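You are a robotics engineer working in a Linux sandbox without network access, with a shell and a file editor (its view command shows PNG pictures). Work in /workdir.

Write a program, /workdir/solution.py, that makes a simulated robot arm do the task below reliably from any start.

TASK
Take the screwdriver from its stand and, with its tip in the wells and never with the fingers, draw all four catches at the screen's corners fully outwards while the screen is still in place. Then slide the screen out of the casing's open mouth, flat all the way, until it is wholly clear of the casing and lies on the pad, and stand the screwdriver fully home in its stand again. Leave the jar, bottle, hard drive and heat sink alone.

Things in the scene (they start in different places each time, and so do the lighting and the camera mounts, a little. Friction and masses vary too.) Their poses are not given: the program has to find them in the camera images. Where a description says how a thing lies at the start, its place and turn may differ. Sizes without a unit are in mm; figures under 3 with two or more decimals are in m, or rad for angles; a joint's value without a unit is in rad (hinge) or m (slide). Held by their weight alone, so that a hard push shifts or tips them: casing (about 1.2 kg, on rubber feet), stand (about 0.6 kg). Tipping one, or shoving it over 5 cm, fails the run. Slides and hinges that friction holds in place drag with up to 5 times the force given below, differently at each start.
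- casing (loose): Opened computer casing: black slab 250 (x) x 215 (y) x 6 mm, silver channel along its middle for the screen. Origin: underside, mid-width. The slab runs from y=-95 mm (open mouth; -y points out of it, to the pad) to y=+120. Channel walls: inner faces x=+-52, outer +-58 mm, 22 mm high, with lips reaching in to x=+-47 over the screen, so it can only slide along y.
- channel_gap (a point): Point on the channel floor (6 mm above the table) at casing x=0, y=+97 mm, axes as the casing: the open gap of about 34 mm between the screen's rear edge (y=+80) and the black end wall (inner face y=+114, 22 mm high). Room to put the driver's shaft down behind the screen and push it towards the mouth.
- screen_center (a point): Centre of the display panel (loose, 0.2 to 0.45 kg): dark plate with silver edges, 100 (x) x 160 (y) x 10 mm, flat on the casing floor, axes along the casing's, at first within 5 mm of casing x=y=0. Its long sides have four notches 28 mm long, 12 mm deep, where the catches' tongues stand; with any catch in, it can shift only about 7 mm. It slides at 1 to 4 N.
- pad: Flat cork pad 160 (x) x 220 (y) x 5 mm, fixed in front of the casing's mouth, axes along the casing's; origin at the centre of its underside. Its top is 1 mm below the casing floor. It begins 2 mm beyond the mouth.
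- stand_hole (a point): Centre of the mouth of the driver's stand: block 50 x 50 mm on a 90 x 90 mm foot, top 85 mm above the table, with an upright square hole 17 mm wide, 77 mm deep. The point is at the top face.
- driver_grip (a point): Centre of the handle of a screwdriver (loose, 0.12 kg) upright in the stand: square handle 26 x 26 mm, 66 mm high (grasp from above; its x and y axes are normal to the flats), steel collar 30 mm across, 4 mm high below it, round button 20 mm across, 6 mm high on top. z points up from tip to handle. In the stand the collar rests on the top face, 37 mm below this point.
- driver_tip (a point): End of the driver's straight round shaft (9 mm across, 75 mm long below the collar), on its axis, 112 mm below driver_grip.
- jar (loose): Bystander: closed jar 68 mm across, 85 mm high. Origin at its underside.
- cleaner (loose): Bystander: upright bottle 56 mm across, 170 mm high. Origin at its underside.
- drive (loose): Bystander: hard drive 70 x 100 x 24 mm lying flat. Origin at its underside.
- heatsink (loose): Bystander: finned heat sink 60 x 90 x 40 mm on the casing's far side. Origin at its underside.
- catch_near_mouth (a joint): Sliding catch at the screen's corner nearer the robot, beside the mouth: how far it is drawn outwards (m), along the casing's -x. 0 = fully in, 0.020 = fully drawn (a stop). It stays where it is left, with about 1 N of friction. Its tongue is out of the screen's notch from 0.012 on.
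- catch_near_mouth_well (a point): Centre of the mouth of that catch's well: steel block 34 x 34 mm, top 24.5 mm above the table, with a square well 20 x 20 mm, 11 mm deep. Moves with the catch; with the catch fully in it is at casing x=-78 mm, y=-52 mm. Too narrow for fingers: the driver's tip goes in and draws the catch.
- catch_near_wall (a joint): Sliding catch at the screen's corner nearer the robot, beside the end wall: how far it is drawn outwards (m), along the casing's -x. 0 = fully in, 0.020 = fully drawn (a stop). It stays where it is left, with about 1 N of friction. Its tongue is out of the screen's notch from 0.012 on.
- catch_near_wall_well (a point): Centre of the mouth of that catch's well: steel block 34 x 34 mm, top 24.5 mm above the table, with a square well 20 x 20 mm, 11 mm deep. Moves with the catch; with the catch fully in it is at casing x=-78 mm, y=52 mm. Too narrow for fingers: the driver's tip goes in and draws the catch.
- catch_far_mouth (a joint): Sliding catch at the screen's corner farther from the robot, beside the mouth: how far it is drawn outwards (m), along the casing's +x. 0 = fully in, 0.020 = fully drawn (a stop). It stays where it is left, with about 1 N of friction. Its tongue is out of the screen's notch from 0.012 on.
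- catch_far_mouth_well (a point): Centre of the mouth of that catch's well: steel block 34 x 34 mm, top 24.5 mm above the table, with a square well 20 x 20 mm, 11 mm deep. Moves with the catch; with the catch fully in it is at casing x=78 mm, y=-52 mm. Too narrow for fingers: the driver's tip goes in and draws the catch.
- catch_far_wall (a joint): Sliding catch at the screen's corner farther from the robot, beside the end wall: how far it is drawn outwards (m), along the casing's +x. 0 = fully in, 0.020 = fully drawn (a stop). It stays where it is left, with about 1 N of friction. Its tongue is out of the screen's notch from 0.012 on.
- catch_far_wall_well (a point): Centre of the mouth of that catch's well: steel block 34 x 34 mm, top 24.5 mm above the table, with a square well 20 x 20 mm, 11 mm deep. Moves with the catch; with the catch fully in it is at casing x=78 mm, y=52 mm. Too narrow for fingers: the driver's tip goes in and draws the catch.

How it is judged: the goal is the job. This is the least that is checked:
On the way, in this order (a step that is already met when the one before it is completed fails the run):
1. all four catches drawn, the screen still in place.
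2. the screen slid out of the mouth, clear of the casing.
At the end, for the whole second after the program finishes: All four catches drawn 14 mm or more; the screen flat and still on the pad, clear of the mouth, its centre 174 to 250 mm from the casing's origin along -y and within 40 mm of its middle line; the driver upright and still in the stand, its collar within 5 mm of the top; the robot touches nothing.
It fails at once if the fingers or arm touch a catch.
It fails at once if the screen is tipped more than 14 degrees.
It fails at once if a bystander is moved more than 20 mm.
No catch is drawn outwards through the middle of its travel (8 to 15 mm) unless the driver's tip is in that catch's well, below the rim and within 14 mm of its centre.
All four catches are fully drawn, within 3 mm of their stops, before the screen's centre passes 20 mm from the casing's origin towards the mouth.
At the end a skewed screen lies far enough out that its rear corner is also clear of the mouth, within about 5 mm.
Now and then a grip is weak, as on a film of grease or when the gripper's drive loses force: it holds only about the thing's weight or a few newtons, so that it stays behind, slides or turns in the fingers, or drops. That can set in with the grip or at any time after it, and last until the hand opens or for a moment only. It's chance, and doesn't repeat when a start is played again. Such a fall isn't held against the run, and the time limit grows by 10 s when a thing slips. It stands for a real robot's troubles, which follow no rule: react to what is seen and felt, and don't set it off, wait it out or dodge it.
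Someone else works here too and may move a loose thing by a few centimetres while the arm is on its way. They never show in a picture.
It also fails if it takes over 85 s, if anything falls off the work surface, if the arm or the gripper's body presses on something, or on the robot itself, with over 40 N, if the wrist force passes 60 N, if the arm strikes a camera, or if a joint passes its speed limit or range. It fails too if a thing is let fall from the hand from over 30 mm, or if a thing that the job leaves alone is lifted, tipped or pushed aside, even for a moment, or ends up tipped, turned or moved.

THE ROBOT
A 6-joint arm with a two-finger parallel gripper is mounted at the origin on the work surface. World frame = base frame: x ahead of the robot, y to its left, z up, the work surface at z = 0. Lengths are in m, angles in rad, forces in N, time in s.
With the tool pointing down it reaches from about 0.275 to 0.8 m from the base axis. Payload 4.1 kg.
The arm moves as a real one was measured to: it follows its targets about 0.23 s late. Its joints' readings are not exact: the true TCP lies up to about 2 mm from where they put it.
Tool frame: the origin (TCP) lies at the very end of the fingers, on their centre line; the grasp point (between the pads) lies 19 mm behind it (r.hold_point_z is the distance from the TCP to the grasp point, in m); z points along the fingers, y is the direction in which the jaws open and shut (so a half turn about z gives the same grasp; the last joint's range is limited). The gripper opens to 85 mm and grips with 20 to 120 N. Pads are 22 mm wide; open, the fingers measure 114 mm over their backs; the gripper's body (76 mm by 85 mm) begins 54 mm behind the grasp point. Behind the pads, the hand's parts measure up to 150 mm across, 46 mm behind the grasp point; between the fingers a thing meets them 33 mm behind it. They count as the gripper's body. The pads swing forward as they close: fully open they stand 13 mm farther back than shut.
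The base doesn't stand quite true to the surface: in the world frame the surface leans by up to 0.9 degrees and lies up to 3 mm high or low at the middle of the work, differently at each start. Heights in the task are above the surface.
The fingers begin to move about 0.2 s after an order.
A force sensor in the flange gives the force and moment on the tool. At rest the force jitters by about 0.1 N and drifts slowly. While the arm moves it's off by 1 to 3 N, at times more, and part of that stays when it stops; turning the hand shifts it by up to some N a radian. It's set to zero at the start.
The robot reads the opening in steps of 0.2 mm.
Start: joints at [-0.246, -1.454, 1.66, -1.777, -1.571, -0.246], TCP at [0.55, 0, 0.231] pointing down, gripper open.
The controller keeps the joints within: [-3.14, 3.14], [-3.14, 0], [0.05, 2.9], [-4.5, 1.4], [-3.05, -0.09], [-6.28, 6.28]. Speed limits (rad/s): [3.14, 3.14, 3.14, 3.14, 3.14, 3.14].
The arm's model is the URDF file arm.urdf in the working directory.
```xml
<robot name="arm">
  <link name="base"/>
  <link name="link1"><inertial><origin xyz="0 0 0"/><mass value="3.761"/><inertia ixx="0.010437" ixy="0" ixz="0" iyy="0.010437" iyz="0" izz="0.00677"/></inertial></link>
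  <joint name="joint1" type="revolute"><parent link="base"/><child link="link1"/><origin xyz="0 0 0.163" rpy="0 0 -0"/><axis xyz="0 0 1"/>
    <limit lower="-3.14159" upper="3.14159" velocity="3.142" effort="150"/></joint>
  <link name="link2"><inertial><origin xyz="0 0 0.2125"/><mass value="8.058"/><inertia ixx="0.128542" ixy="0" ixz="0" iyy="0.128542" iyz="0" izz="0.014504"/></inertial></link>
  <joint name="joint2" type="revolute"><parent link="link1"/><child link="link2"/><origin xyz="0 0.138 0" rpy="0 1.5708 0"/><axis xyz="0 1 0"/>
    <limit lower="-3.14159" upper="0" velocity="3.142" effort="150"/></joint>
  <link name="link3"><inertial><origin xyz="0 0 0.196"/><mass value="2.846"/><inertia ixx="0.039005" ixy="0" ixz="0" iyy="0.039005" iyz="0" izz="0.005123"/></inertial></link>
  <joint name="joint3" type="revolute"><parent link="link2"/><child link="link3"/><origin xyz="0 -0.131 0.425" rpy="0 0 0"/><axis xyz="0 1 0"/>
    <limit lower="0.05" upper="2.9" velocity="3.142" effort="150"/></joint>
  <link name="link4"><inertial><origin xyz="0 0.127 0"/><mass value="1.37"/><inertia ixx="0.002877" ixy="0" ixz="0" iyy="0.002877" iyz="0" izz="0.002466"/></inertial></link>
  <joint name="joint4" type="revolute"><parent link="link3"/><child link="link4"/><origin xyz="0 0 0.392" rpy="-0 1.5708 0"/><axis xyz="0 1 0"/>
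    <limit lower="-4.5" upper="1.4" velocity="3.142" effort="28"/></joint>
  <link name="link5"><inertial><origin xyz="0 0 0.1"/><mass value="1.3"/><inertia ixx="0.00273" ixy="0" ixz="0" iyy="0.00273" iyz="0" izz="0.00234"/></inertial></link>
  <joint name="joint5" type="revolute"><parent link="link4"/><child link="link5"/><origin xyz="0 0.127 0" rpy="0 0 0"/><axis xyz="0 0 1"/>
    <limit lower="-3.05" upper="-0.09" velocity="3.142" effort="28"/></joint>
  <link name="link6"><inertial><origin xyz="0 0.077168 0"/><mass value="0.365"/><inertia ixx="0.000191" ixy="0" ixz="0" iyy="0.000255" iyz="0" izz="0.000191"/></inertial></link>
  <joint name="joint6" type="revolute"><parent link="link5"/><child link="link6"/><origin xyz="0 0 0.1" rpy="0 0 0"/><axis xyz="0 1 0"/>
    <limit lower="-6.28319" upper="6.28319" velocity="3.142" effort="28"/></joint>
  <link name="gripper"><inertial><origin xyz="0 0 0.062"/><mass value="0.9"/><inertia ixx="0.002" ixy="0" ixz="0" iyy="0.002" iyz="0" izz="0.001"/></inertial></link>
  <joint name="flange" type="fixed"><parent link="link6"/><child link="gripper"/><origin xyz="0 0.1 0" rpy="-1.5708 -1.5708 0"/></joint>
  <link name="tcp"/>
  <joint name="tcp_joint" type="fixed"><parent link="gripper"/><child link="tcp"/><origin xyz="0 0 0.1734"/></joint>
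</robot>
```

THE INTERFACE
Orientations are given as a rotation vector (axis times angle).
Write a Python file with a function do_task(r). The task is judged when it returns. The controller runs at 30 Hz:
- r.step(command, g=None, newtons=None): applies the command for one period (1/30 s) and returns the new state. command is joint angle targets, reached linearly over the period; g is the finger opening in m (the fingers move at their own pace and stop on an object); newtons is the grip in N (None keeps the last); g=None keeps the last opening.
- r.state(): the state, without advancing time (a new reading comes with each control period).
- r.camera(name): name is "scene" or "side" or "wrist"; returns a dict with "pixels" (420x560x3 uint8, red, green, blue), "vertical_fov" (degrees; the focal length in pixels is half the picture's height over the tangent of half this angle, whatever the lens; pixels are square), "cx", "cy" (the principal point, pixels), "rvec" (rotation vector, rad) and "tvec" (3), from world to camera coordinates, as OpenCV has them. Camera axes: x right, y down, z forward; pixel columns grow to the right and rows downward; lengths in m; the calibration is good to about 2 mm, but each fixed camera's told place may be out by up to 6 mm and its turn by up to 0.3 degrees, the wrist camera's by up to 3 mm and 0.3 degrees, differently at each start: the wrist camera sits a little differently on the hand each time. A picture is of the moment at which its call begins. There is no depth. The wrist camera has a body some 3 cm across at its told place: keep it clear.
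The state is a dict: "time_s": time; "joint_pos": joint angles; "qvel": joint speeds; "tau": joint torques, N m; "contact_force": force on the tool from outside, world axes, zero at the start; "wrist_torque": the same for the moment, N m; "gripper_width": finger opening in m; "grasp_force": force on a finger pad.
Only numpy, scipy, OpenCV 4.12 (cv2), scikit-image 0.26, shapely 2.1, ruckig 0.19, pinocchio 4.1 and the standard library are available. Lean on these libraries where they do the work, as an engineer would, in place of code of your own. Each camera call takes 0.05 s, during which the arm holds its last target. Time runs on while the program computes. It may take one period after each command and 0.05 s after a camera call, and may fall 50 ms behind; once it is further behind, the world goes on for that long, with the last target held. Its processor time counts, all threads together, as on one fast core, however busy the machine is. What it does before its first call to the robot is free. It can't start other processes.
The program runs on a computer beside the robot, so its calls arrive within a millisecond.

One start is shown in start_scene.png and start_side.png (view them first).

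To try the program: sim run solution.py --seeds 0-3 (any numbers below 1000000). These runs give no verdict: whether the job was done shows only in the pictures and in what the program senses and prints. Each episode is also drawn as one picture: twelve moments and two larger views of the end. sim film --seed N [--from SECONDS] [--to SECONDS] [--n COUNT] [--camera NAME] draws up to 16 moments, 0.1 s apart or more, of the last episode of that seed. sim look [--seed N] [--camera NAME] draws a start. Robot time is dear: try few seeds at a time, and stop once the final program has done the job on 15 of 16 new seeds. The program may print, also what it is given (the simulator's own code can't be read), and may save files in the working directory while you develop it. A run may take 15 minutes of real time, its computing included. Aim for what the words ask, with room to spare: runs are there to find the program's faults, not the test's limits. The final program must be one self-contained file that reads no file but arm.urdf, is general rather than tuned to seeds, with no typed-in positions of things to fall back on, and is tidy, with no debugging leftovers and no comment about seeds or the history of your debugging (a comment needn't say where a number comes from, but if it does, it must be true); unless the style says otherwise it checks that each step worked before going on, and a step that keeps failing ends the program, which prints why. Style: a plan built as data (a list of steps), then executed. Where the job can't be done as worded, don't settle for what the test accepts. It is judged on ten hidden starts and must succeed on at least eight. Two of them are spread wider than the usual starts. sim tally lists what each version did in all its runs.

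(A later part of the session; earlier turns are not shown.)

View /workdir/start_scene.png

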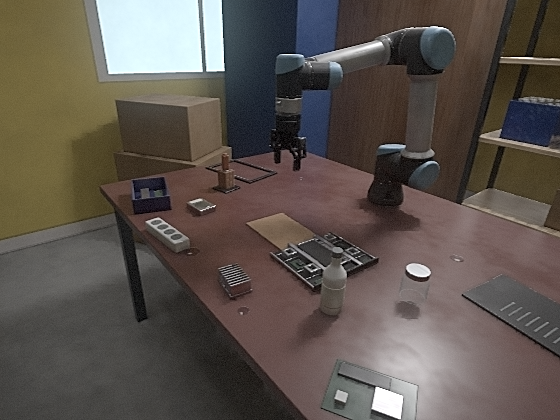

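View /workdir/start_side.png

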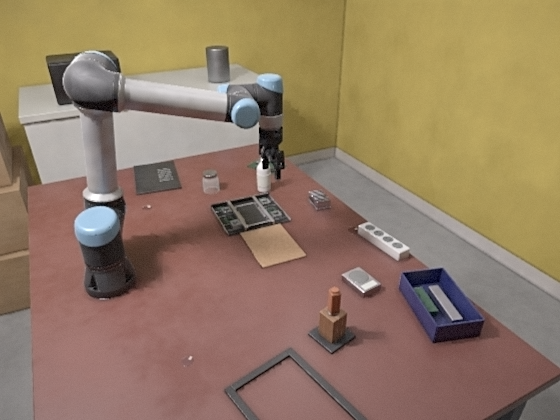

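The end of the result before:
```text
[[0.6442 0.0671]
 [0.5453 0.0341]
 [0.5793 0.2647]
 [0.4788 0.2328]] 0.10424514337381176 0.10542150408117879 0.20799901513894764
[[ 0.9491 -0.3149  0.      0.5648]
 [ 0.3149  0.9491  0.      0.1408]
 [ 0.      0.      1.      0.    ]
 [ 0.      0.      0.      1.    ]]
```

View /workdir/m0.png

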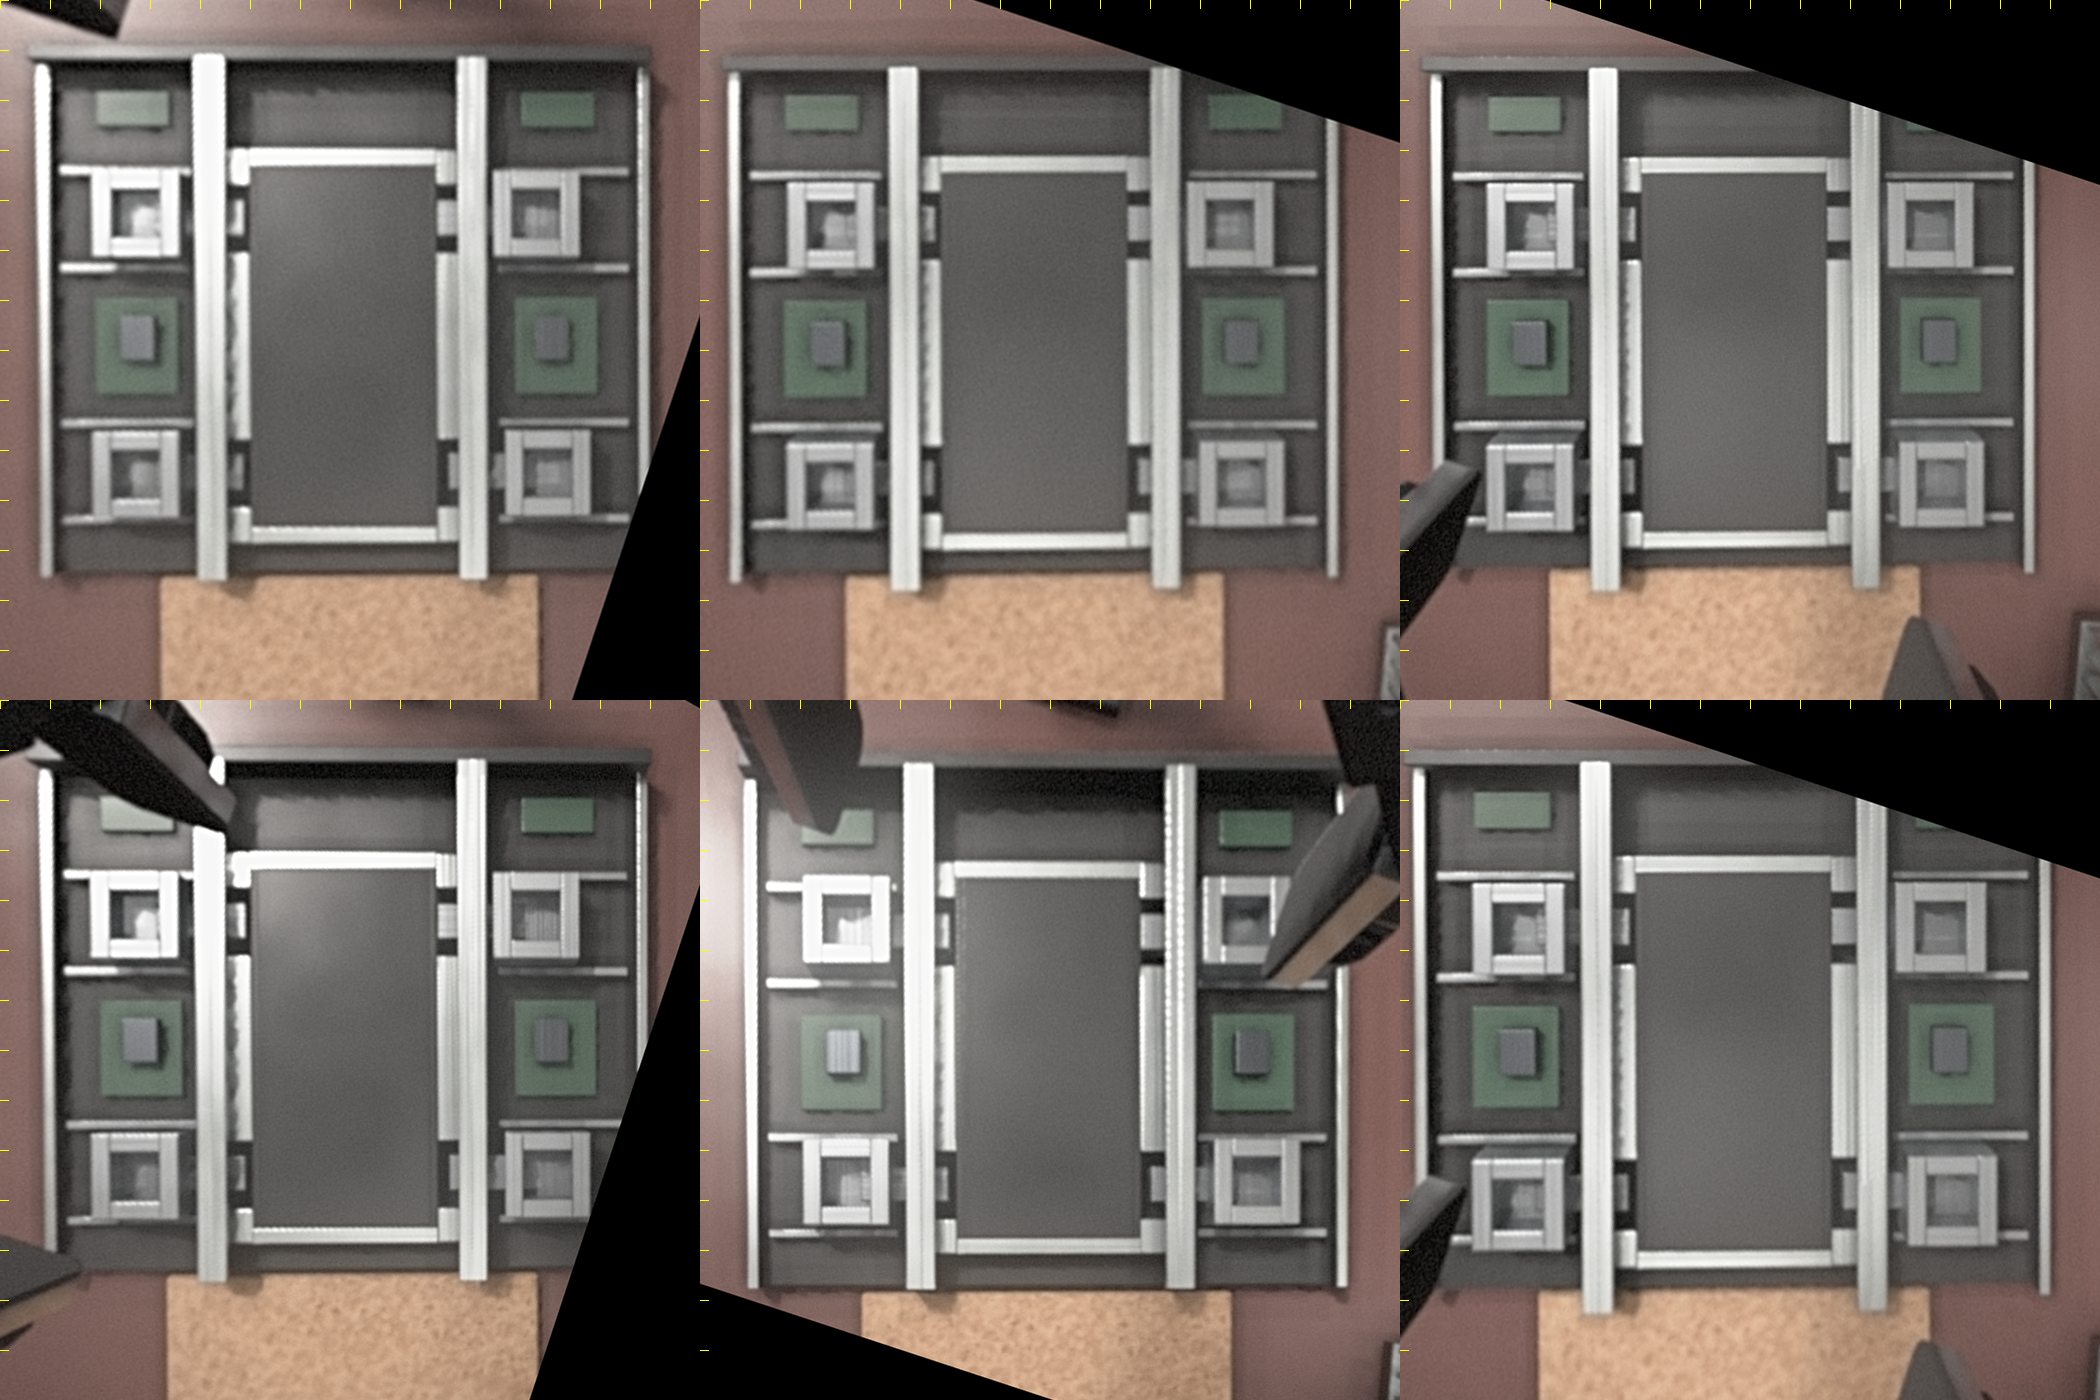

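```bash
cd /workdir; cat > p1_head.py <<'E'
"""Take the screwdriver, draw the four catches, slide the screen onto the pad, put the driver back.

The things are found roughly in the fixed cameras and then exactly in the wrist camera, by fitting
the outlines of their known shapes to the edges in the pictures. The job is the list PLAN at the
end of the file; every step in it checks its own result.
"""
from collections import namedtuple

import cv2
import numpy as np
import pinocchio as pin
import ruckig
from scipy.optimize import least_squares

cv2.setNumThreads(1)

MM = 1e-3
DEG = np.pi / 180
DT = 1 / 30
UP = np.array([0.0, 0.0, 1.0])

# Dimensions of the things, each in its own frame.
WORK_CENTRE, WORK_REACH = (0.53, 0.0), (0.27, 0.66)
CATCHES = {"near_wall": (-1, 1), "near_mouth": (-1, -1), "far_mouth": (1, -1), "far_wall": (1, 1)}
WELL_X, WELL_Y, WELL_RIM, WELL_FLOOR, WELL_HALF = 78 * MM, 52 * MM, 24.5 * MM, 13.5 * MM, 10 * MM
CATCH_TRAVEL = 20 * MM
CHANNEL_FLOOR, CHANNEL_TOP, END_WALL = 6 * MM, 22 * MM, 114 * MM
SCREEN_HALF, SCREEN_TOP, SCREEN_GOAL = 80 * MM, 16 * MM, -205 * MM
STAND_TOP = 85 * MM
SHAFT_RADIUS, SHAFT_LENGTH, HANDLE_WIDTH, DRIVER_LENGTH = 4.5 * MM, 75 * MM, 26 * MM, 151 * MM


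class StepFailed(Exception):
    """A step did not have its effect."""


# ---------------------------------------------------------------- geometry

def frame(position=(0, 0, 0), rotvec=(0, 0, 0)):
    T = np.eye(4)
    T[:3, :3] = pin.exp3(np.array(rotvec, float))
    T[:3, 3] = position
    return T


def placed(p):
    """Frame of a thing on the table, from (x, y, z, lean about x, lean about y, yaw)."""
    return frame(p[:3], (p[3], p[4], 0)) @ frame(rotvec=(0, 0, p[5]))


def apply(T, points):
    return np.asarray(points, float) @ T[:3, :3].T + T[:3, 3]


def heading(T):
    return np.arctan2(T[1, 0], T[0, 0])


def wrap(angle, period=2 * np.pi):
    return (angle + period / 2) % period - period / 2


def box(xs, ys, zs):
    """Every combination of the coordinates, which are given in mm."""
    return np.array([(x, y, z) for x in xs for y in ys for z in zs], float) * MM


def cylinder(radius, zs, sides=12):
    """Corners of an upright prism, given in mm."""
    turns = np.arange(sides) * 2 * np.pi / sides
    return np.array([(radius * np.cos(a), radius * np.sin(a), z) for a in turns for z in zs]) * MM

E
cat > p2_vis.py <<'E'

# ---------------------------------------------------------------- pictures

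LIGHT, RED, ORANGE = range(3)   # log brightness, log red/green, log green/blue

# A convex part of a thing. `sign` says whether `channel` is higher (+1) or lower (-1) inside its
# outline than outside, or either (0). A solid part hides the parts listed after it.
Part = namedtuple("Part", "points channel sign solid", defaults=(False,))


class View:
    """One picture and the camera that took it."""

    def __init__(self, shot):
        log = np.log(cv2.GaussianBlur(shot["pixels"].astype(np.float32), (0, 0), 0.7) + 8)
        red, green, blue = cv2.split(log)
        self.image = cv2.merge([(red + green + blue) / 3, cv2.GaussianBlur(red - green, (0, 0), 0.8),
                                cv2.GaussianBlur(green - blue, (0, 0), 0.8)])
        self.height, self.width = red.shape
        focal = self.height / 2 / np.tan(shot["vertical_fov"] * DEG / 2)
        self.lens = np.array([[focal, 0, shot["cx"]], [0, focal, shot["cy"]], [0, 0, 1]])
        self.told = frame(shot["tvec"], shot["rvec"])
        self.clear = np.ones(red.shape, np.uint8)
        self.correct(np.zeros(6))

    def correct(self, mount):
        """Apply a shift and a turn to the camera's told pose."""
        self.matrix = self.lens @ (frame(mount[:3], mount[3:]) @ self.told)[:3]

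    def project(self, points):
        h = apply(self.matrix, points)
        return h[:, :2] / np.maximum(h[:, 2:], 1e-3)

    def outline(self, points):
        return cv2.convexHull(self.project(points).round().astype(np.int32))

    def hide(self, points):
        cv2.fillConvexPoly(self.clear, self.outline(points), 0)

    def cues(self):
        """Per pixel, from 0 to 1: brighter than its surroundings, grey, orange. Hidden pixels are 0."""
        light, red, orange = cv2.split(self.image)
        table = self.image[::6, ::6].reshape(-1, 3)
        table = table[table[:, RED] - table[:, ORANGE] > 0.1]
        _, table_red, table_orange = np.median(table, axis=0) if len(table) > 50 else (0, 0.3, 0.03)
        cues = cv2.merge([(light - cv2.blur(light, (41, 41))) / 0.4, 1.5 - 2 * red / np.float32(table_red),
                          (orange - np.float32(table_orange) - 0.03) / 0.12])
        return np.clip(cues, 0, 1) * self.clear[..., None]


def sample(image, u, v):
    return cv2.remap(image, u.astype(np.float32), v.astype(np.float32), cv2.INTER_LINEAR)


def search(views, pattern, centre, reach, step, yaws, height=0.0):
    """Try a pattern all over a patch of the table; return (score, x, y, yaw) for each place, best first.

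    The pattern is a list of (points, cue, weight); a score sums the weighted means of the cues.
    """
    xs, ys = (c + step * np.arange(-round(r / step), round(r / step) + 1) for c, r in zip(centre, reach))
    grid = np.array([g.ravel() for g in np.meshgrid(xs, ys)]).T
    scores = np.zeros((len(yaws), len(grid)))
    for view in views:
        cues = cv2.split(view.cues())
        shifts = (view.matrix[:, :2] @ grid.T).astype(np.float32)[:, :, None]
        for score, yaw in zip(scores, yaws):
            to_image = view.matrix @ frame((0, 0, height), (0, 0, yaw))
            for points, cue, weight in pattern:
                u, v, w = shifts + apply(to_image, points).T.astype(np.float32)[:, None, :]
                score += weight * sample(cues[cue], u / w, v / w).mean(axis=1) / len(views)
    found = np.c_[scores.max(axis=0), grid, np.asarray(yaws)[scores.argmax(axis=0)]]
    return found[np.argsort(-found[:, 0])]


Edges = namedtuple("Edges", "start end share normal target weight part strength")


def find_edges(view, parts, reach, spacing=5):
    """Look for the picture's edge up to `reach` pixels to either side of the parts' outlines."""
    clear, first, rows = view.clear.copy(), 0, []
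    for number, part in enumerate(parts):
        pixels = view.project(part.points)
        start = cv2.convexHull(pixels.astype(np.float32), returnPoints=False).ravel()
        end = np.roll(start, -1)
        counts = np.minimum(np.linalg.norm(pixels[end] - pixels[start], axis=1) / spacing + 0.4, 80).astype(int)
        share = np.concatenate([(np.arange(n) + 0.5) / max(n, 1) for n in counts])
        start, end = np.repeat(start, counts), np.repeat(end, counts)
        at = view.project(part.points[start] + share[:, None] * (part.points[end] - part.points[start]))
        along = pixels[end] - pixels[start]
        along /= np.linalg.norm(along, axis=1, keepdims=True)
        seen = np.all((at > reach + 3) & (at < np.array([view.width, view.height]) - reach - 4), axis=1)
        seen[seen] = clear[at[seen, 1].astype(int), at[seen, 0].astype(int)] > 0
        labels = np.tile([part.channel, part.sign, number], (len(at), 1))
        rows.append(np.c_[start + first, end + first, labels, share, at, along][seen])
        first += len(pixels)
        if part.solid:
            cv2.fillConvexPoly(clear, view.outline(part.points), 0)
            cv2.polylines(clear, [view.outline(part.points)], True, 0, 5)
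    rows = np.vstack(rows)
    if len(rows) < 8:
        raise StepFailed("the thing looked for is out of view")
    start, end, channel, sign, number = rows[:, :5].astype(int).T
    share, at, along = rows[:, 5], rows[:, 6:8], rows[:, 8:]
    inward = np.c_[-along[:, 1], along[:, 0]]
    offsets = np.arange(-reach - 1.5, reach + 1.6, 0.5)
    line = at[:, None] + offsets[:, None] * inward[:, None]
    profile = sum(sample(view.image, *np.moveaxis(line + side * along[:, None], 2, 0)) for side in (-1.5, 0, 1.5)) / 3
    index = np.arange(len(rows))
    profile = profile[index, :, channel]
    profile = np.where((channel == LIGHT)[:, None], np.exp(profile - profile.max(axis=1, keepdims=True)), profile)
    rise = profile[:, 4:] - profile[:, :-4]
    rise = np.where(sign[:, None] == 0, np.abs(rise), rise * sign[:, None])
    offsets = offsets[2:-2]
    middle = rise[:, 1:-1]
    peaks = (middle >= rise[:, :-2]) & (middle > rise[:, 2:])
    best = np.argmax(peaks * middle * np.exp(-0.5 * (offsets[1:-1] / reach) ** 2), axis=1) + 1
    left, top, right = (rise[index, best + k] for k in (-1, 0, 1))
    offset = offsets[best] + 0.25 * np.clip((right - left) / np.maximum(2 * top - left - right, 1e-6), -1, 1)
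    strength = top * peaks[index, best - 1]
    weight = np.clip(strength / np.where(channel == LIGHT, 0.12, 0.04) - 0.3, 0, 1)
    return Edges(start, end, share[:, None], inward, at + offset[:, None] * inward, weight, number, strength)


Fit = namedtuple("Fit", "values support overall")


def fit(views, model, guess, spread, reaches=(6, 3, 2), prior=None, prepare=None):
    """Adjust a model's values until its outlines lie on the pictures' edges.

    `spread` says how far each value may stray from `prior` (0 holds it). The result has the share
    of outline that lies on an edge, for each part and overall.
    """
    values, spread = np.array(guess, float), np.array(spread, float)
    prior = values.copy() if prior is None else np.array(prior, float)
    free = spread > 0

    def parts_at(x):
        values[free] = prior[free] + x * spread[free]
        if prepare:
            prepare(values)
        return model(values)

    def misses(x):
        points = np.vstack([part.points for part in parts_at(x)])
        return np.concatenate([
            ((view.project(points[e.start] + e.share * (points[e.end] - points[e.start])) - e.target)
             * e.normal).sum(axis=1) for view, e in zip(views, edges)])

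    def residuals(x):
        miss = misses(x) / scale
        return np.r_[weight * np.sign(miss) * np.sqrt(np.log1p(miss ** 2)) * scale, x]

    x = (values - prior)[free] / spread[free]
    for reach in reaches:
        parts = parts_at(x)
        edges = [find_edges(view, parts, reach) for view in views]
        weight, scale = np.concatenate([e.weight for e in edges]), reach / 3
        x = least_squares(residuals, x, diff_step=None, method="trf", max_nfev=5, ftol=1e-3).x
    hit = (np.abs(misses(x)) < 1.2) * weight
    number = np.concatenate([e.part for e in edges])
    support = np.bincount(number, hit, len(parts)) / np.maximum(np.bincount(number, minlength=len(parts)), 6)
    return Fit(values, support, hit.mean())


# ---------------------------------------------------------------- the things' shapes

RAILS = [box((47 * s, 58 * s), (-95, 114), [22]) for s in (-1, 1)]
WELL_BLOCK, WELL_MOUTH = box((-17, 17), (-17, 17), [24.5]), box((-10, 10), (-10, 10), [24.5])
SCREEN_GLASS = box((-38, 38), (-74, 74), [16])
SCREEN_ENDS = [box((-38, 38), (74 * s, 80 * s), [16]) for s in (-1, 1)]
STAND_FOOT, STAND_BLOCK = box((-45, 45), (-45, 45), (0, 8)), box((-25, 25), (-25, 25), (8, 85))
STAND_HOLE = box((-8.5, 8.5), (-8.5, 8.5), [85])
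# The driver's frame has its origin at the tip and z towards the handle, whose edges are rounded.
SHAFT, COLLAR, BUTTON = cylinder(4.5, (0, 75)), cylinder(15, (75, 79), 16), cylinder(10, [151])
HANDLE = np.vstack([box((-13, 13), (-11, 11), (81, 143)), box((-11, 11), (-13, 13), (81, 143)),
                    box((-11, 11), (-11, 11), (79, 145))])

span = np.linspace
CASING_AND_PAD = [
    (box(span(-68, 68, 4), span(-305, -109, 5), [5]), ORANGE, 1),
    (np.vstack([box((-95, 95), span(-305, -109, 5), [0]), box(span(-68, 68, 4), (-335, -70), [5])]), ORANGE, -1),
    (box(span(-110, 110, 5), span(-80, 105, 4), [12]), RED, 1)]
CASING_CLOSE = [
    (box((-52.5, 52.5), span(-90, 109, 12), [22]), LIGHT, 1),
    (box((-52.5, 52.5), (-103, 121), [22]), LIGHT, -0.3),
    (np.vstack([box((-30, 30), span(-60, 60, 5), [16]), box((-40, 40, -65, 65), (95, 105), [6]),
                box((-68, 68), (-15, 0, 15), [6])]), LIGHT, -1),
    (box((-95, -80, -65, 65, 80, 95), (-65.5, -38.5, 38.5, 65.5), [24.5]), LIGHT, 0.7)]
STAND_FAR = [
    (np.vstack([box((-10, 10), (-10, 10), (35, 55, 75)), box([0], [0], span(95, 140, 6))]), ORANGE, 1),
    (cylinder(85, [0]), ORANGE, -1),
    (box([0], [0], (170, 185)), ORANGE, -0.3)]
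STAND_CLOSE = [
    (box((-19, 0, 19), (-19, 19), [85]), ORANGE, 1),
    (np.vstack([box((-38, 38), span(-38, 38, 5), [8]), box(span(-19, 19, 3), (-38, 38), [8])]), RED, 1),
    (np.vstack([box((-54, 54), span(-38, 38, 5), [0]), box(span(-38, 38, 5), (-54, 54), [0])]), RED, -0.7),
    (cylinder(70, [0]), ORANGE, -0.5)]

# The casing's values: its pose (see `placed`), how far each catch is drawn, the screen's x, y and yaw.
DRAWN, SCREEN = slice(6, 10), slice(10, 13)


def well(name, drawn, height=0.0):
    """The middle of a catch's well, in the casing's frame."""
    side, end = CATCHES[name]
    return np.array([side * (WELL_X + drawn), end * WELL_Y, height])


def casing_model(p):
    """Parts 0-1: the channel's rails; 2-5: the wells' blocks; 6-9: their mouths; 10-11: the screen's ends."""
    T = placed(p)
    wells = [well(name, drawn) for name, drawn in zip(CATCHES, p[DRAWN])]
    x, y, yaw = p[SCREEN]
    screen = T @ frame((x, y, 0), (0, 0, yaw))
    return ([Part(apply(T, rail), LIGHT, 1) for rail in RAILS]
            + [Part(apply(T, WELL_BLOCK + w), LIGHT, 1) for w in wells]
            + [Part(apply(T, WELL_MOUTH + w), LIGHT, -1) for w in wells]
            + [Part(apply(screen, end), LIGHT, 1) for end in SCREEN_ENDS])


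def empty_stand_model(p):
    T = placed(p)
    return [Part(apply(T, STAND_HOLE), LIGHT, -1), Part(apply(T, STAND_BLOCK), ORANGE, 1, True),
            Part(apply(T, STAND_FOOT), RED, -1)]


def standing_driver(p):
    """The driver's frame, from the stand's pose followed by the driver's x, y and yaw in the stand."""
    return placed(p) @ frame((p[6], p[7], STAND_TOP - SHAFT_LENGTH), (0, 0, p[8]))


def full_stand_model(p):
    T = standing_driver(p)
    handle = apply(T, HANDLE)
    return [Part(apply(T, BUTTON), LIGHT, 0), Part(handle, LIGHT, 0), Part(handle, ORANGE, 1, True),
            *empty_stand_model(p)[1:]]

E
cat > t1.py <<'E'
import pickle,time,sys
exec(open('p1_head.py').read()+open('p2_vis.py').read())
np.set_printoptions(precision=4,suppress=True,linewidth=180)
def draw(shot,v,parts,z=2):
    im=cv2.resize(shot['pixels'][...,::-1],None,fx=z,fy=z,interpolation=cv2.INTER_CUBIC)
    for p in parts:
        h=cv2.convexHull((((v.project(p.points)+.5)*z-.5)*16).astype(np.int32));cv2.polylines(im,[h],True,(0,255,0),1,cv2.LINE_AA,4)
    return im
if __name__=='__main__':
  for s in (0,1):
    d=pickle.load(open(f'data/start{s}.pkl','rb'));t=time.time()
    V=[View(d[c]) for c in('scene','side')]
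    c=search(V,CASING_AND_PAD,WORK_CENTRE,(.2,.4),.016,np.arange(-72,73,8)*DEG)[0];print(c,time.time()-t)
    S=search(V,STAND_FAR,WORK_CENTRE,WORK_REACH,.008,[0]);print(S[0],[r for r in S if np.hypot(*(r[1:3]-S[0,1:3]))>.06][0],time.time()-t)
    o,_=pickle.load(open(f'data/views{s}.pkl','rb'))
    W=[View(k) for _,_,k in o]
    G=[]
    for w in W[:5]:
        t=time.time();g=search([w],CASING_CLOSE,c[1:3],(.04,.04),.004,c[3]+np.arange(-10,11,2)*DEG)[0];t1=time.time()
        F=fit([w],casing_model,[g[1],g[2],0,0,0,g[3],.002,.002,.002,.002,0,0,0],[.01,.01,.004,.01,.01,.05]+[.004]*4+[0,.005,0]);print(g,F.values,F.overall,t1-t,time.time()-t1)
    for sub in ([0,1],[1,3],[2,4],[1,4],[0,1,2,3,4]):
        t=time.time();ws=[W[i] for i in sub]
        def prep(p):
            for w in ws:w.correct(p[13:])
        H=fit(ws,casing_model,np.r_[F.values,np.zeros(6)],[.01,.01,.004,.01,.01,.05]+[.004]*4+[0,.005,0]+[.002]*3+[.003]*3,(10,5,3,2),prepare=prep);print(sub,H.values,H.overall,round(time.time()-t,3))
    for w in W:w.correct(H.values[13:])
    I=[draw(o[i][2],W[i],casing_model(H.values)) for i in (1,4)];J=[]
    for i in range(5,10):
        w=W[i];t=time.time();g=search([w],STAND_CLOSE,S[0,1:3],(.05,.05),.004,np.arange(0,90,7.5)*DEG)[0]
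        R=[fit([w],full_stand_model,[g[1],g[2],0,0,0,g[3],0,0,a*DEG],[.01,.01,.003,.005,.005,.2,.001,.001,.3]) for a in (0,30,60)]
        for F in R:print(g,F.values,round((F.values[5]+F.values[8])/DEG%90,1),F.support,round(time.time()-t,3))
        F=max(R,key=lambda F:F.support[1:3].sum());J.append(draw(o[i][2],w,full_stand_model(F.values),3)[270:930,600:1160])
    cv2.imwrite(f'm{s}.png',np.vstack([np.hstack(I),np.hstack(J[1:])]))
E
python t1.py
```

View /workdir/m0.png

```text
[ 1.3956  0.498   0.16   -0.2793] 0.06066751480102539
[ 0.6871  0.522  -0.448   0.    ] [ 0.4942  0.49   -0.504   0.    ] 0.10996055603027344
[ 1.5224  0.502   0.168  -0.3142] [ 0.5028  0.1665  0.0032  0.0167  0.0046 -0.3307  0.0027  0.0034  0.0014  0.0021  0.      0.0033  0.    ] 0.9713834602052069 0.010432243347167969 0.03925323486328125
[ 1.5671  0.502   0.164  -0.3491] [ 0.5043  0.1635  0.0033  0.0094 -0.0003 -0.3292  0.0024  0.0033  0.0013  0.0021  0.      0.0031  0.    ] 0.9789036638308793 0.011744022369384766 0.029402732849121094
[ 1.4269  0.506   0.164  -0.3491] [ 0.5047  0.1632  0.003   0.0092  0.0031 -0.3294  0.0025  0.0034  0.0013  0.0021  0.      0.0031  0.    ] 0.9722910744312137 0.01093435287475586 0.03467059135437012
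[ 1.3894  0.502   0.164  -0.3142] [ 0.5029  0.1656  0.0032  0.0225  0.0038 -0.3308  0.0024  0.0034  0.0014  0.0021  0.      0.0032  0.    ] 0.9378392656253977 0.011493921279907227 0.03789210319519043
[ 1.3519  0.502   0.168  -0.3491] [ 0.5052  0.1674  0.0029  0.017  -0.0006 -0.3311  0.0025  0.0034  0.0015  0.0019  0.      0.0034  0.    ] 0.9192140092253684 0.011124849319458008 0.03968477249145508
[0, 1] [ 0.505   0.1658  0.0033  0.0195  0.0011 -0.3301  0.0024  0.0033  0.0014  0.002   0.      0.0031  0.     -0.0002  0.0011  0.0003 -0.0026 -0.0016 -0.0004] 0.9757787603837124 0.078
[1, 3] [ 0.5046  0.1655  0.0031  0.0203  0.0006 -0.3305  0.0024  0.0033  0.0014  0.0021  0.      0.0031  0.      0.0005  0.0007  0.0002 -0.0028 -0.0021 -0.0007] 0.948380699099564 0.085
[2, 4] [ 0.5049  0.1653  0.0027  0.0147  0.0033 -0.3302  0.0025  0.0034  0.0014  0.0021  0.      0.0032  0.      0.0001  0.001   0.0003 -0.004  -0.0011 -0.0003] 0.9541314126285223 0.111
[1, 4] [ 0.5047  0.1656  0.0028  0.016   0.002  -0.3304  0.0024  0.0033  0.0015  0.002   0.      0.0033  0.     -0.0003  0.0009  0.0003 -0.003  -0.0004 -0.    ] 0.9554540028428957 0.09
[0, 1, 2, 3, 4] [ 0.5049  0.1654  0.0032  0.014   0.003  -0.3309  0.0025  0.0034  0.0015  0.0021  0.      0.0032  0.      0.0016  0.0018  0.0005 -0.0007 -0.0061 -0.0022] 0.9510780440066375 0.176
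[ 1.3971  0.514  -0.46    1.1781] [ 0.5148 -0.4576 -0.0029  0.0032 -0.0008  1.0741 -0.0005 -0.0004  0.3087] 79.2 [0.7352 0.2486 0.0847 0.3209 0.8889] 0.075
[ 1.3971  0.514  -0.46    1.1781] [ 0.5148 -0.4575 -0.0051  0.0027 -0.0002  1.0748 -0.0006 -0.0001  0.9075] 23.6 [0.7069 0.5741 0.2828 0.1964 0.9944] 0.075
[ 1.3971  0.514  -0.46    1.1781] [ 0.5148 -0.4575 -0.0052  0.0022 -0.0004  1.0751 -0.0007 -0.0002  0.9241] 24.5 [0.6239 0.5833 0.2677 0.1967 0.9942] 0.075
[ 1.4089  0.514  -0.456   1.0472] [ 0.5144 -0.4576 -0.0057  0.0001 -0.0048  1.0751  0.0008  0.0015 -0.2326] 48.3 [0.151  0.2776 0.1381 0.364  0.9615] 0.084
[ 1.4089  0.514  -0.456   1.0472] [ 0.5145 -0.4576 -0.0039  0.0009 -0.003   1.0756  0.0003  0.0007  0.6704] 10.0 [0.202  0.2872 0.1589 0.3984 0.8868] 0.084
[ 1.4089  0.514  -0.456   1.0472] [ 0.5144 -0.4577 -0.0065  0.0037 -0.0026  1.0755 -0.0009 -0.0001  0.9368] 25.3 [0.5879 0.6349 0.3415 0.2838 0.9806] 0.085
[ 1.3763  0.518  -0.456   1.1781] [ 0.516  -0.4589 -0.0047  0.003  -0.      1.0838  0.     -0.      0.0459] 64.7 [0.4541 0.2131 0.0654 0.1783 0.887 ] 0.096
[ 1.3763  0.518  -0.456   1.1781] [ 0.516  -0.4589 -0.0043  0.0025 -0.0007  1.0841 -0.0002  0.0001  0.8013] 18.0 [0.5426 0.2857 0.2559 0.2122 0.8519] 0.096
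[ 1.3763  0.518  -0.456   1.1781] [ 0.5161 -0.4589 -0.0051  0.0022  0.0013  1.0834 -0.0001 -0.0002  1.0448] 31.9 [0.3867 0.2392 0.1915 0.1762 0.8868] 0.096
[ 1.3192  0.514  -0.46    1.1781] [ 0.5155 -0.4562 -0.007   0.0024 -0.0016  1.0813 -0.001  -0.      0.0275] 63.5 [0.7772 0.205  0.0435 0.5339 1.    ] 0.07
[ 1.3192  0.514  -0.46    1.1781] [ 0.5155 -0.4561 -0.0074  0.0029 -0.0019  1.0812 -0.001   0.0002  0.8704] 21.8 [0.7058 0.55   0.3152 0.5213 1.    ] 0.07
[ 1.3192  0.514  -0.46    1.1781] [ 0.5155 -0.4561 -0.0077  0.0034 -0.0017  1.0811 -0.0008  0.0002  0.875 ] 22.1 [0.7816 0.5525 0.3553 0.5359 1.    ] 0.07
[ 1.4383  0.514  -0.46    1.1781] [ 0.5143 -0.4576 -0.0058  0.0066 -0.0043  1.0762 -0.0015 -0.0003  0.3209] 80.0 [0.2106 0.2659 0.1359 0.3589 0.9743] 0.075
[ 1.4383  0.514  -0.46    1.1781] [ 0.5142 -0.4576 -0.0069  0.0059 -0.0042  1.0769 -0.0013 -0.0003  0.8128] 18.3 [0.4336 0.464  0.2695 0.3575 0.9968] 0.075
[ 1.4383  0.514  -0.46    1.1781] [ 0.5142 -0.4576 -0.0062  0.0062 -0.0034  1.0762 -0.0009  0.      0.937 ] 25.3 [0.4576 0.6711 0.3237 0.358  0.9918] 0.075
[1.4325 0.562  0.128  0.2793] 0.07485127449035645
[0.785 0.514 0.336 0.   ] [0.4469 0.466  0.296  0.    ] 0.138319730758667
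[1.5341 0.558  0.144  0.3142] [ 0.5602  0.1424 -0.0011  0.0087  0.0158  0.3231  0.0029  0.0038  0.0045  0.      0.     -0.0007  0.    ] 0.9681487584307055 0.01280069351196289 0.045020103454589844
[1.5518 0.558  0.136  0.3142] [ 0.5593  0.1374 -0.0013  0.0039  0.0109  0.3233  0.003   0.0038  0.0044  0.      0.     -0.0008  0.    ] 0.9811071987369162 0.012696981430053711 0.03728628158569336
[1.447  0.558  0.136  0.3142] [ 0.5594  0.1371 -0.0015  0.0027  0.0133  0.3233  0.0031  0.0038  0.0044  0.      0.     -0.0008  0.    ] 0.984566933697298 0.012648344039916992 0.050347089767456055
[1.4092 0.558  0.14   0.3142] [ 0.5602  0.1417 -0.0016  0.009   0.0185  0.3228  0.0029  0.0039  0.0006  0.0001  0.     -0.0008  0.    ] 0.8812588514501352 0.01394200325012207 0.050943851470947266
[1.4147 0.566  0.14   0.3491] [ 0.5648  0.1405 -0.0012  0.0076  0.0129  0.3224  0.0031  0.0037  0.0044 -0.0003  0.     -0.0006  0.    ] 0.9458698532320966 0.013455867767333984 0.06040453910827637
[0, 1] [ 0.5621  0.1395 -0.0013  0.009   0.016   0.3233  0.0029  0.0038  0.0045 -0.      0.     -0.0008  0.     -0.0022  0.001   0.0003 -0.0025 -0.0019 -0.0002] 0.9734716045321394 0.116
[1, 3] [ 0.5618  0.1392 -0.0016  0.0077  0.0158  0.3232  0.003   0.0038  0.0046  0.      0.     -0.0008  0.     -0.0021  0.0008  0.0003 -0.0025 -0.0012  0.    ] 0.9574188341941183 0.122
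[2, 4] [ 0.562   0.1388 -0.0015  0.006   0.0153  0.3234  0.003   0.0038  0.0045 -0.      0.     -0.0007  0.     -0.0025  0.0009  0.0004 -0.0025 -0.0005  0.0003] 0.9699902930903055 0.138
[1, 4] [ 0.562   0.1391 -0.0014  0.0065  0.0154  0.3233  0.003   0.0037  0.0045 -0.0001  0.     -0.0007  0.     -0.0025  0.0009  0.0003 -0.0017 -0.0008  0.0002] 0.9656686137857563 0.132
[0, 1, 2, 3, 4] [ 0.562   0.139  -0.0013  0.0064  0.0165  0.3231  0.003   0.0038  0.0045 -0.      0.     -0.0007  0.     -0.0019  0.0016  0.0005 -0.0002 -0.0025 -0.0005] 0.9613105879125241 0.272
[1.2542 0.502  0.336  0.    ] [ 0.4973  0.334  -0.0058  0.0029  0.0048  0.0477  0.0012 -0.0006  0.2092] 14.7 [0.5268 0.3733 0.166  0.5755 0.9945] 0.101
[1.2542 0.502  0.336  0.    ] [ 0.4972  0.334  -0.0064  0.0022  0.0046  0.0477  0.0012 -0.0005  0.2902] 19.4 [0.5375 0.3863 0.1692 0.5589 0.9948] 0.101
[1.2542 0.502  0.336  0.    ] [ 0.4973  0.334  -0.0062  0.0016  0.0049  0.048   0.0015  0.001   1.1719] 69.9 [0.4833 0.1877 0.0423 0.5465 0.9947] 0.102
[1.2737 0.502  0.332  0.1309] [ 0.4971  0.3335 -0.0069  0.0015  0.0049  0.0485  0.0011 -0.0007  0.2958] 19.7 [0.475  0.5035 0.2756 0.6112 0.9899] 0.113
[1.2737 0.502  0.332  0.1309] [ 0.4971  0.3336 -0.007   0.0018  0.0058  0.0488  0.001  -0.0007  0.3845] 24.8 [0.4754 0.327  0.2699 0.6271 0.9901] 0.113
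[1.2737 0.502  0.332  0.1309] [ 0.4972  0.3336 -0.0065  0.0023  0.0045  0.0483  0.0012 -0.0002  0.9985] 60.0 [0.4589 0.2014 0.0652 0.6718 0.9897] 0.114
[1.435 0.502 0.332 0.   ] [ 0.4989  0.3318 -0.0048  0.0014  0.0047  0.0473  0.0016  0.      0.0917] 8.0 [0.5552 0.1788 0.1297 0.326  0.9261] 0.114
[1.435 0.502 0.332 0.   ] [ 0.499   0.3318 -0.0061  0.0008  0.0034  0.0476  0.0017  0.0001  0.3732] 24.1 [0.7489 0.3458 0.378  0.2981 0.9226] 0.114
[1.435 0.502 0.332 0.   ] [ 0.499   0.3318 -0.0052  0.0009  0.0043  0.0473  0.0014  0.0001  1.1117] 66.4 [0.6169 0.1452 0.0852 0.3168 0.9352] 0.114
[1.3368 0.498  0.332  0.1309] [ 0.4989  0.335  -0.0023  0.0037  0.0097  0.0456 -0.0002 -0.0013  0.1657] 12.1 [0.5342 0.3351 0.1379 0.3667 0.9081] 0.118
[1.3368 0.498  0.332  0.1309] [ 0.4988  0.335  -0.0028  0.004   0.0093  0.045  -0.     -0.0012  0.4906] 30.7 [0.5225 0.3381 0.1922 0.3668 0.9081] 0.119
[1.3368 0.498  0.332  0.1309] [ 0.4989  0.335  -0.0023  0.0039  0.0094  0.0454 -0.     -0.0015  0.9829] 58.9 [0.6043 0.3424 0.0624 0.359  0.908 ] 0.119
[1.297  0.502  0.332  0.1309] [ 0.497   0.3335 -0.007   0.0018  0.0051  0.0442  0.0008 -0.0008  0.3159] 20.6 [0.5235 0.5297 0.3313 0.4141 0.9668] 0.122
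[1.297  0.502  0.332  0.1309] [ 0.4969  0.3336 -0.0076  0.0017  0.0054  0.0439  0.0006 -0.0008  0.3534] 22.8 [0.6122 0.5065 0.3035 0.4042 0.9671] 0.122
[1.297  0.502  0.332  0.1309] [ 0.497   0.3336 -0.0071  0.0035  0.0032  0.0432  0.0012 -0.0005  0.9507] 56.9 [0.5451 0.2764 0.0937 0.6245 0.9679] 0.123
```

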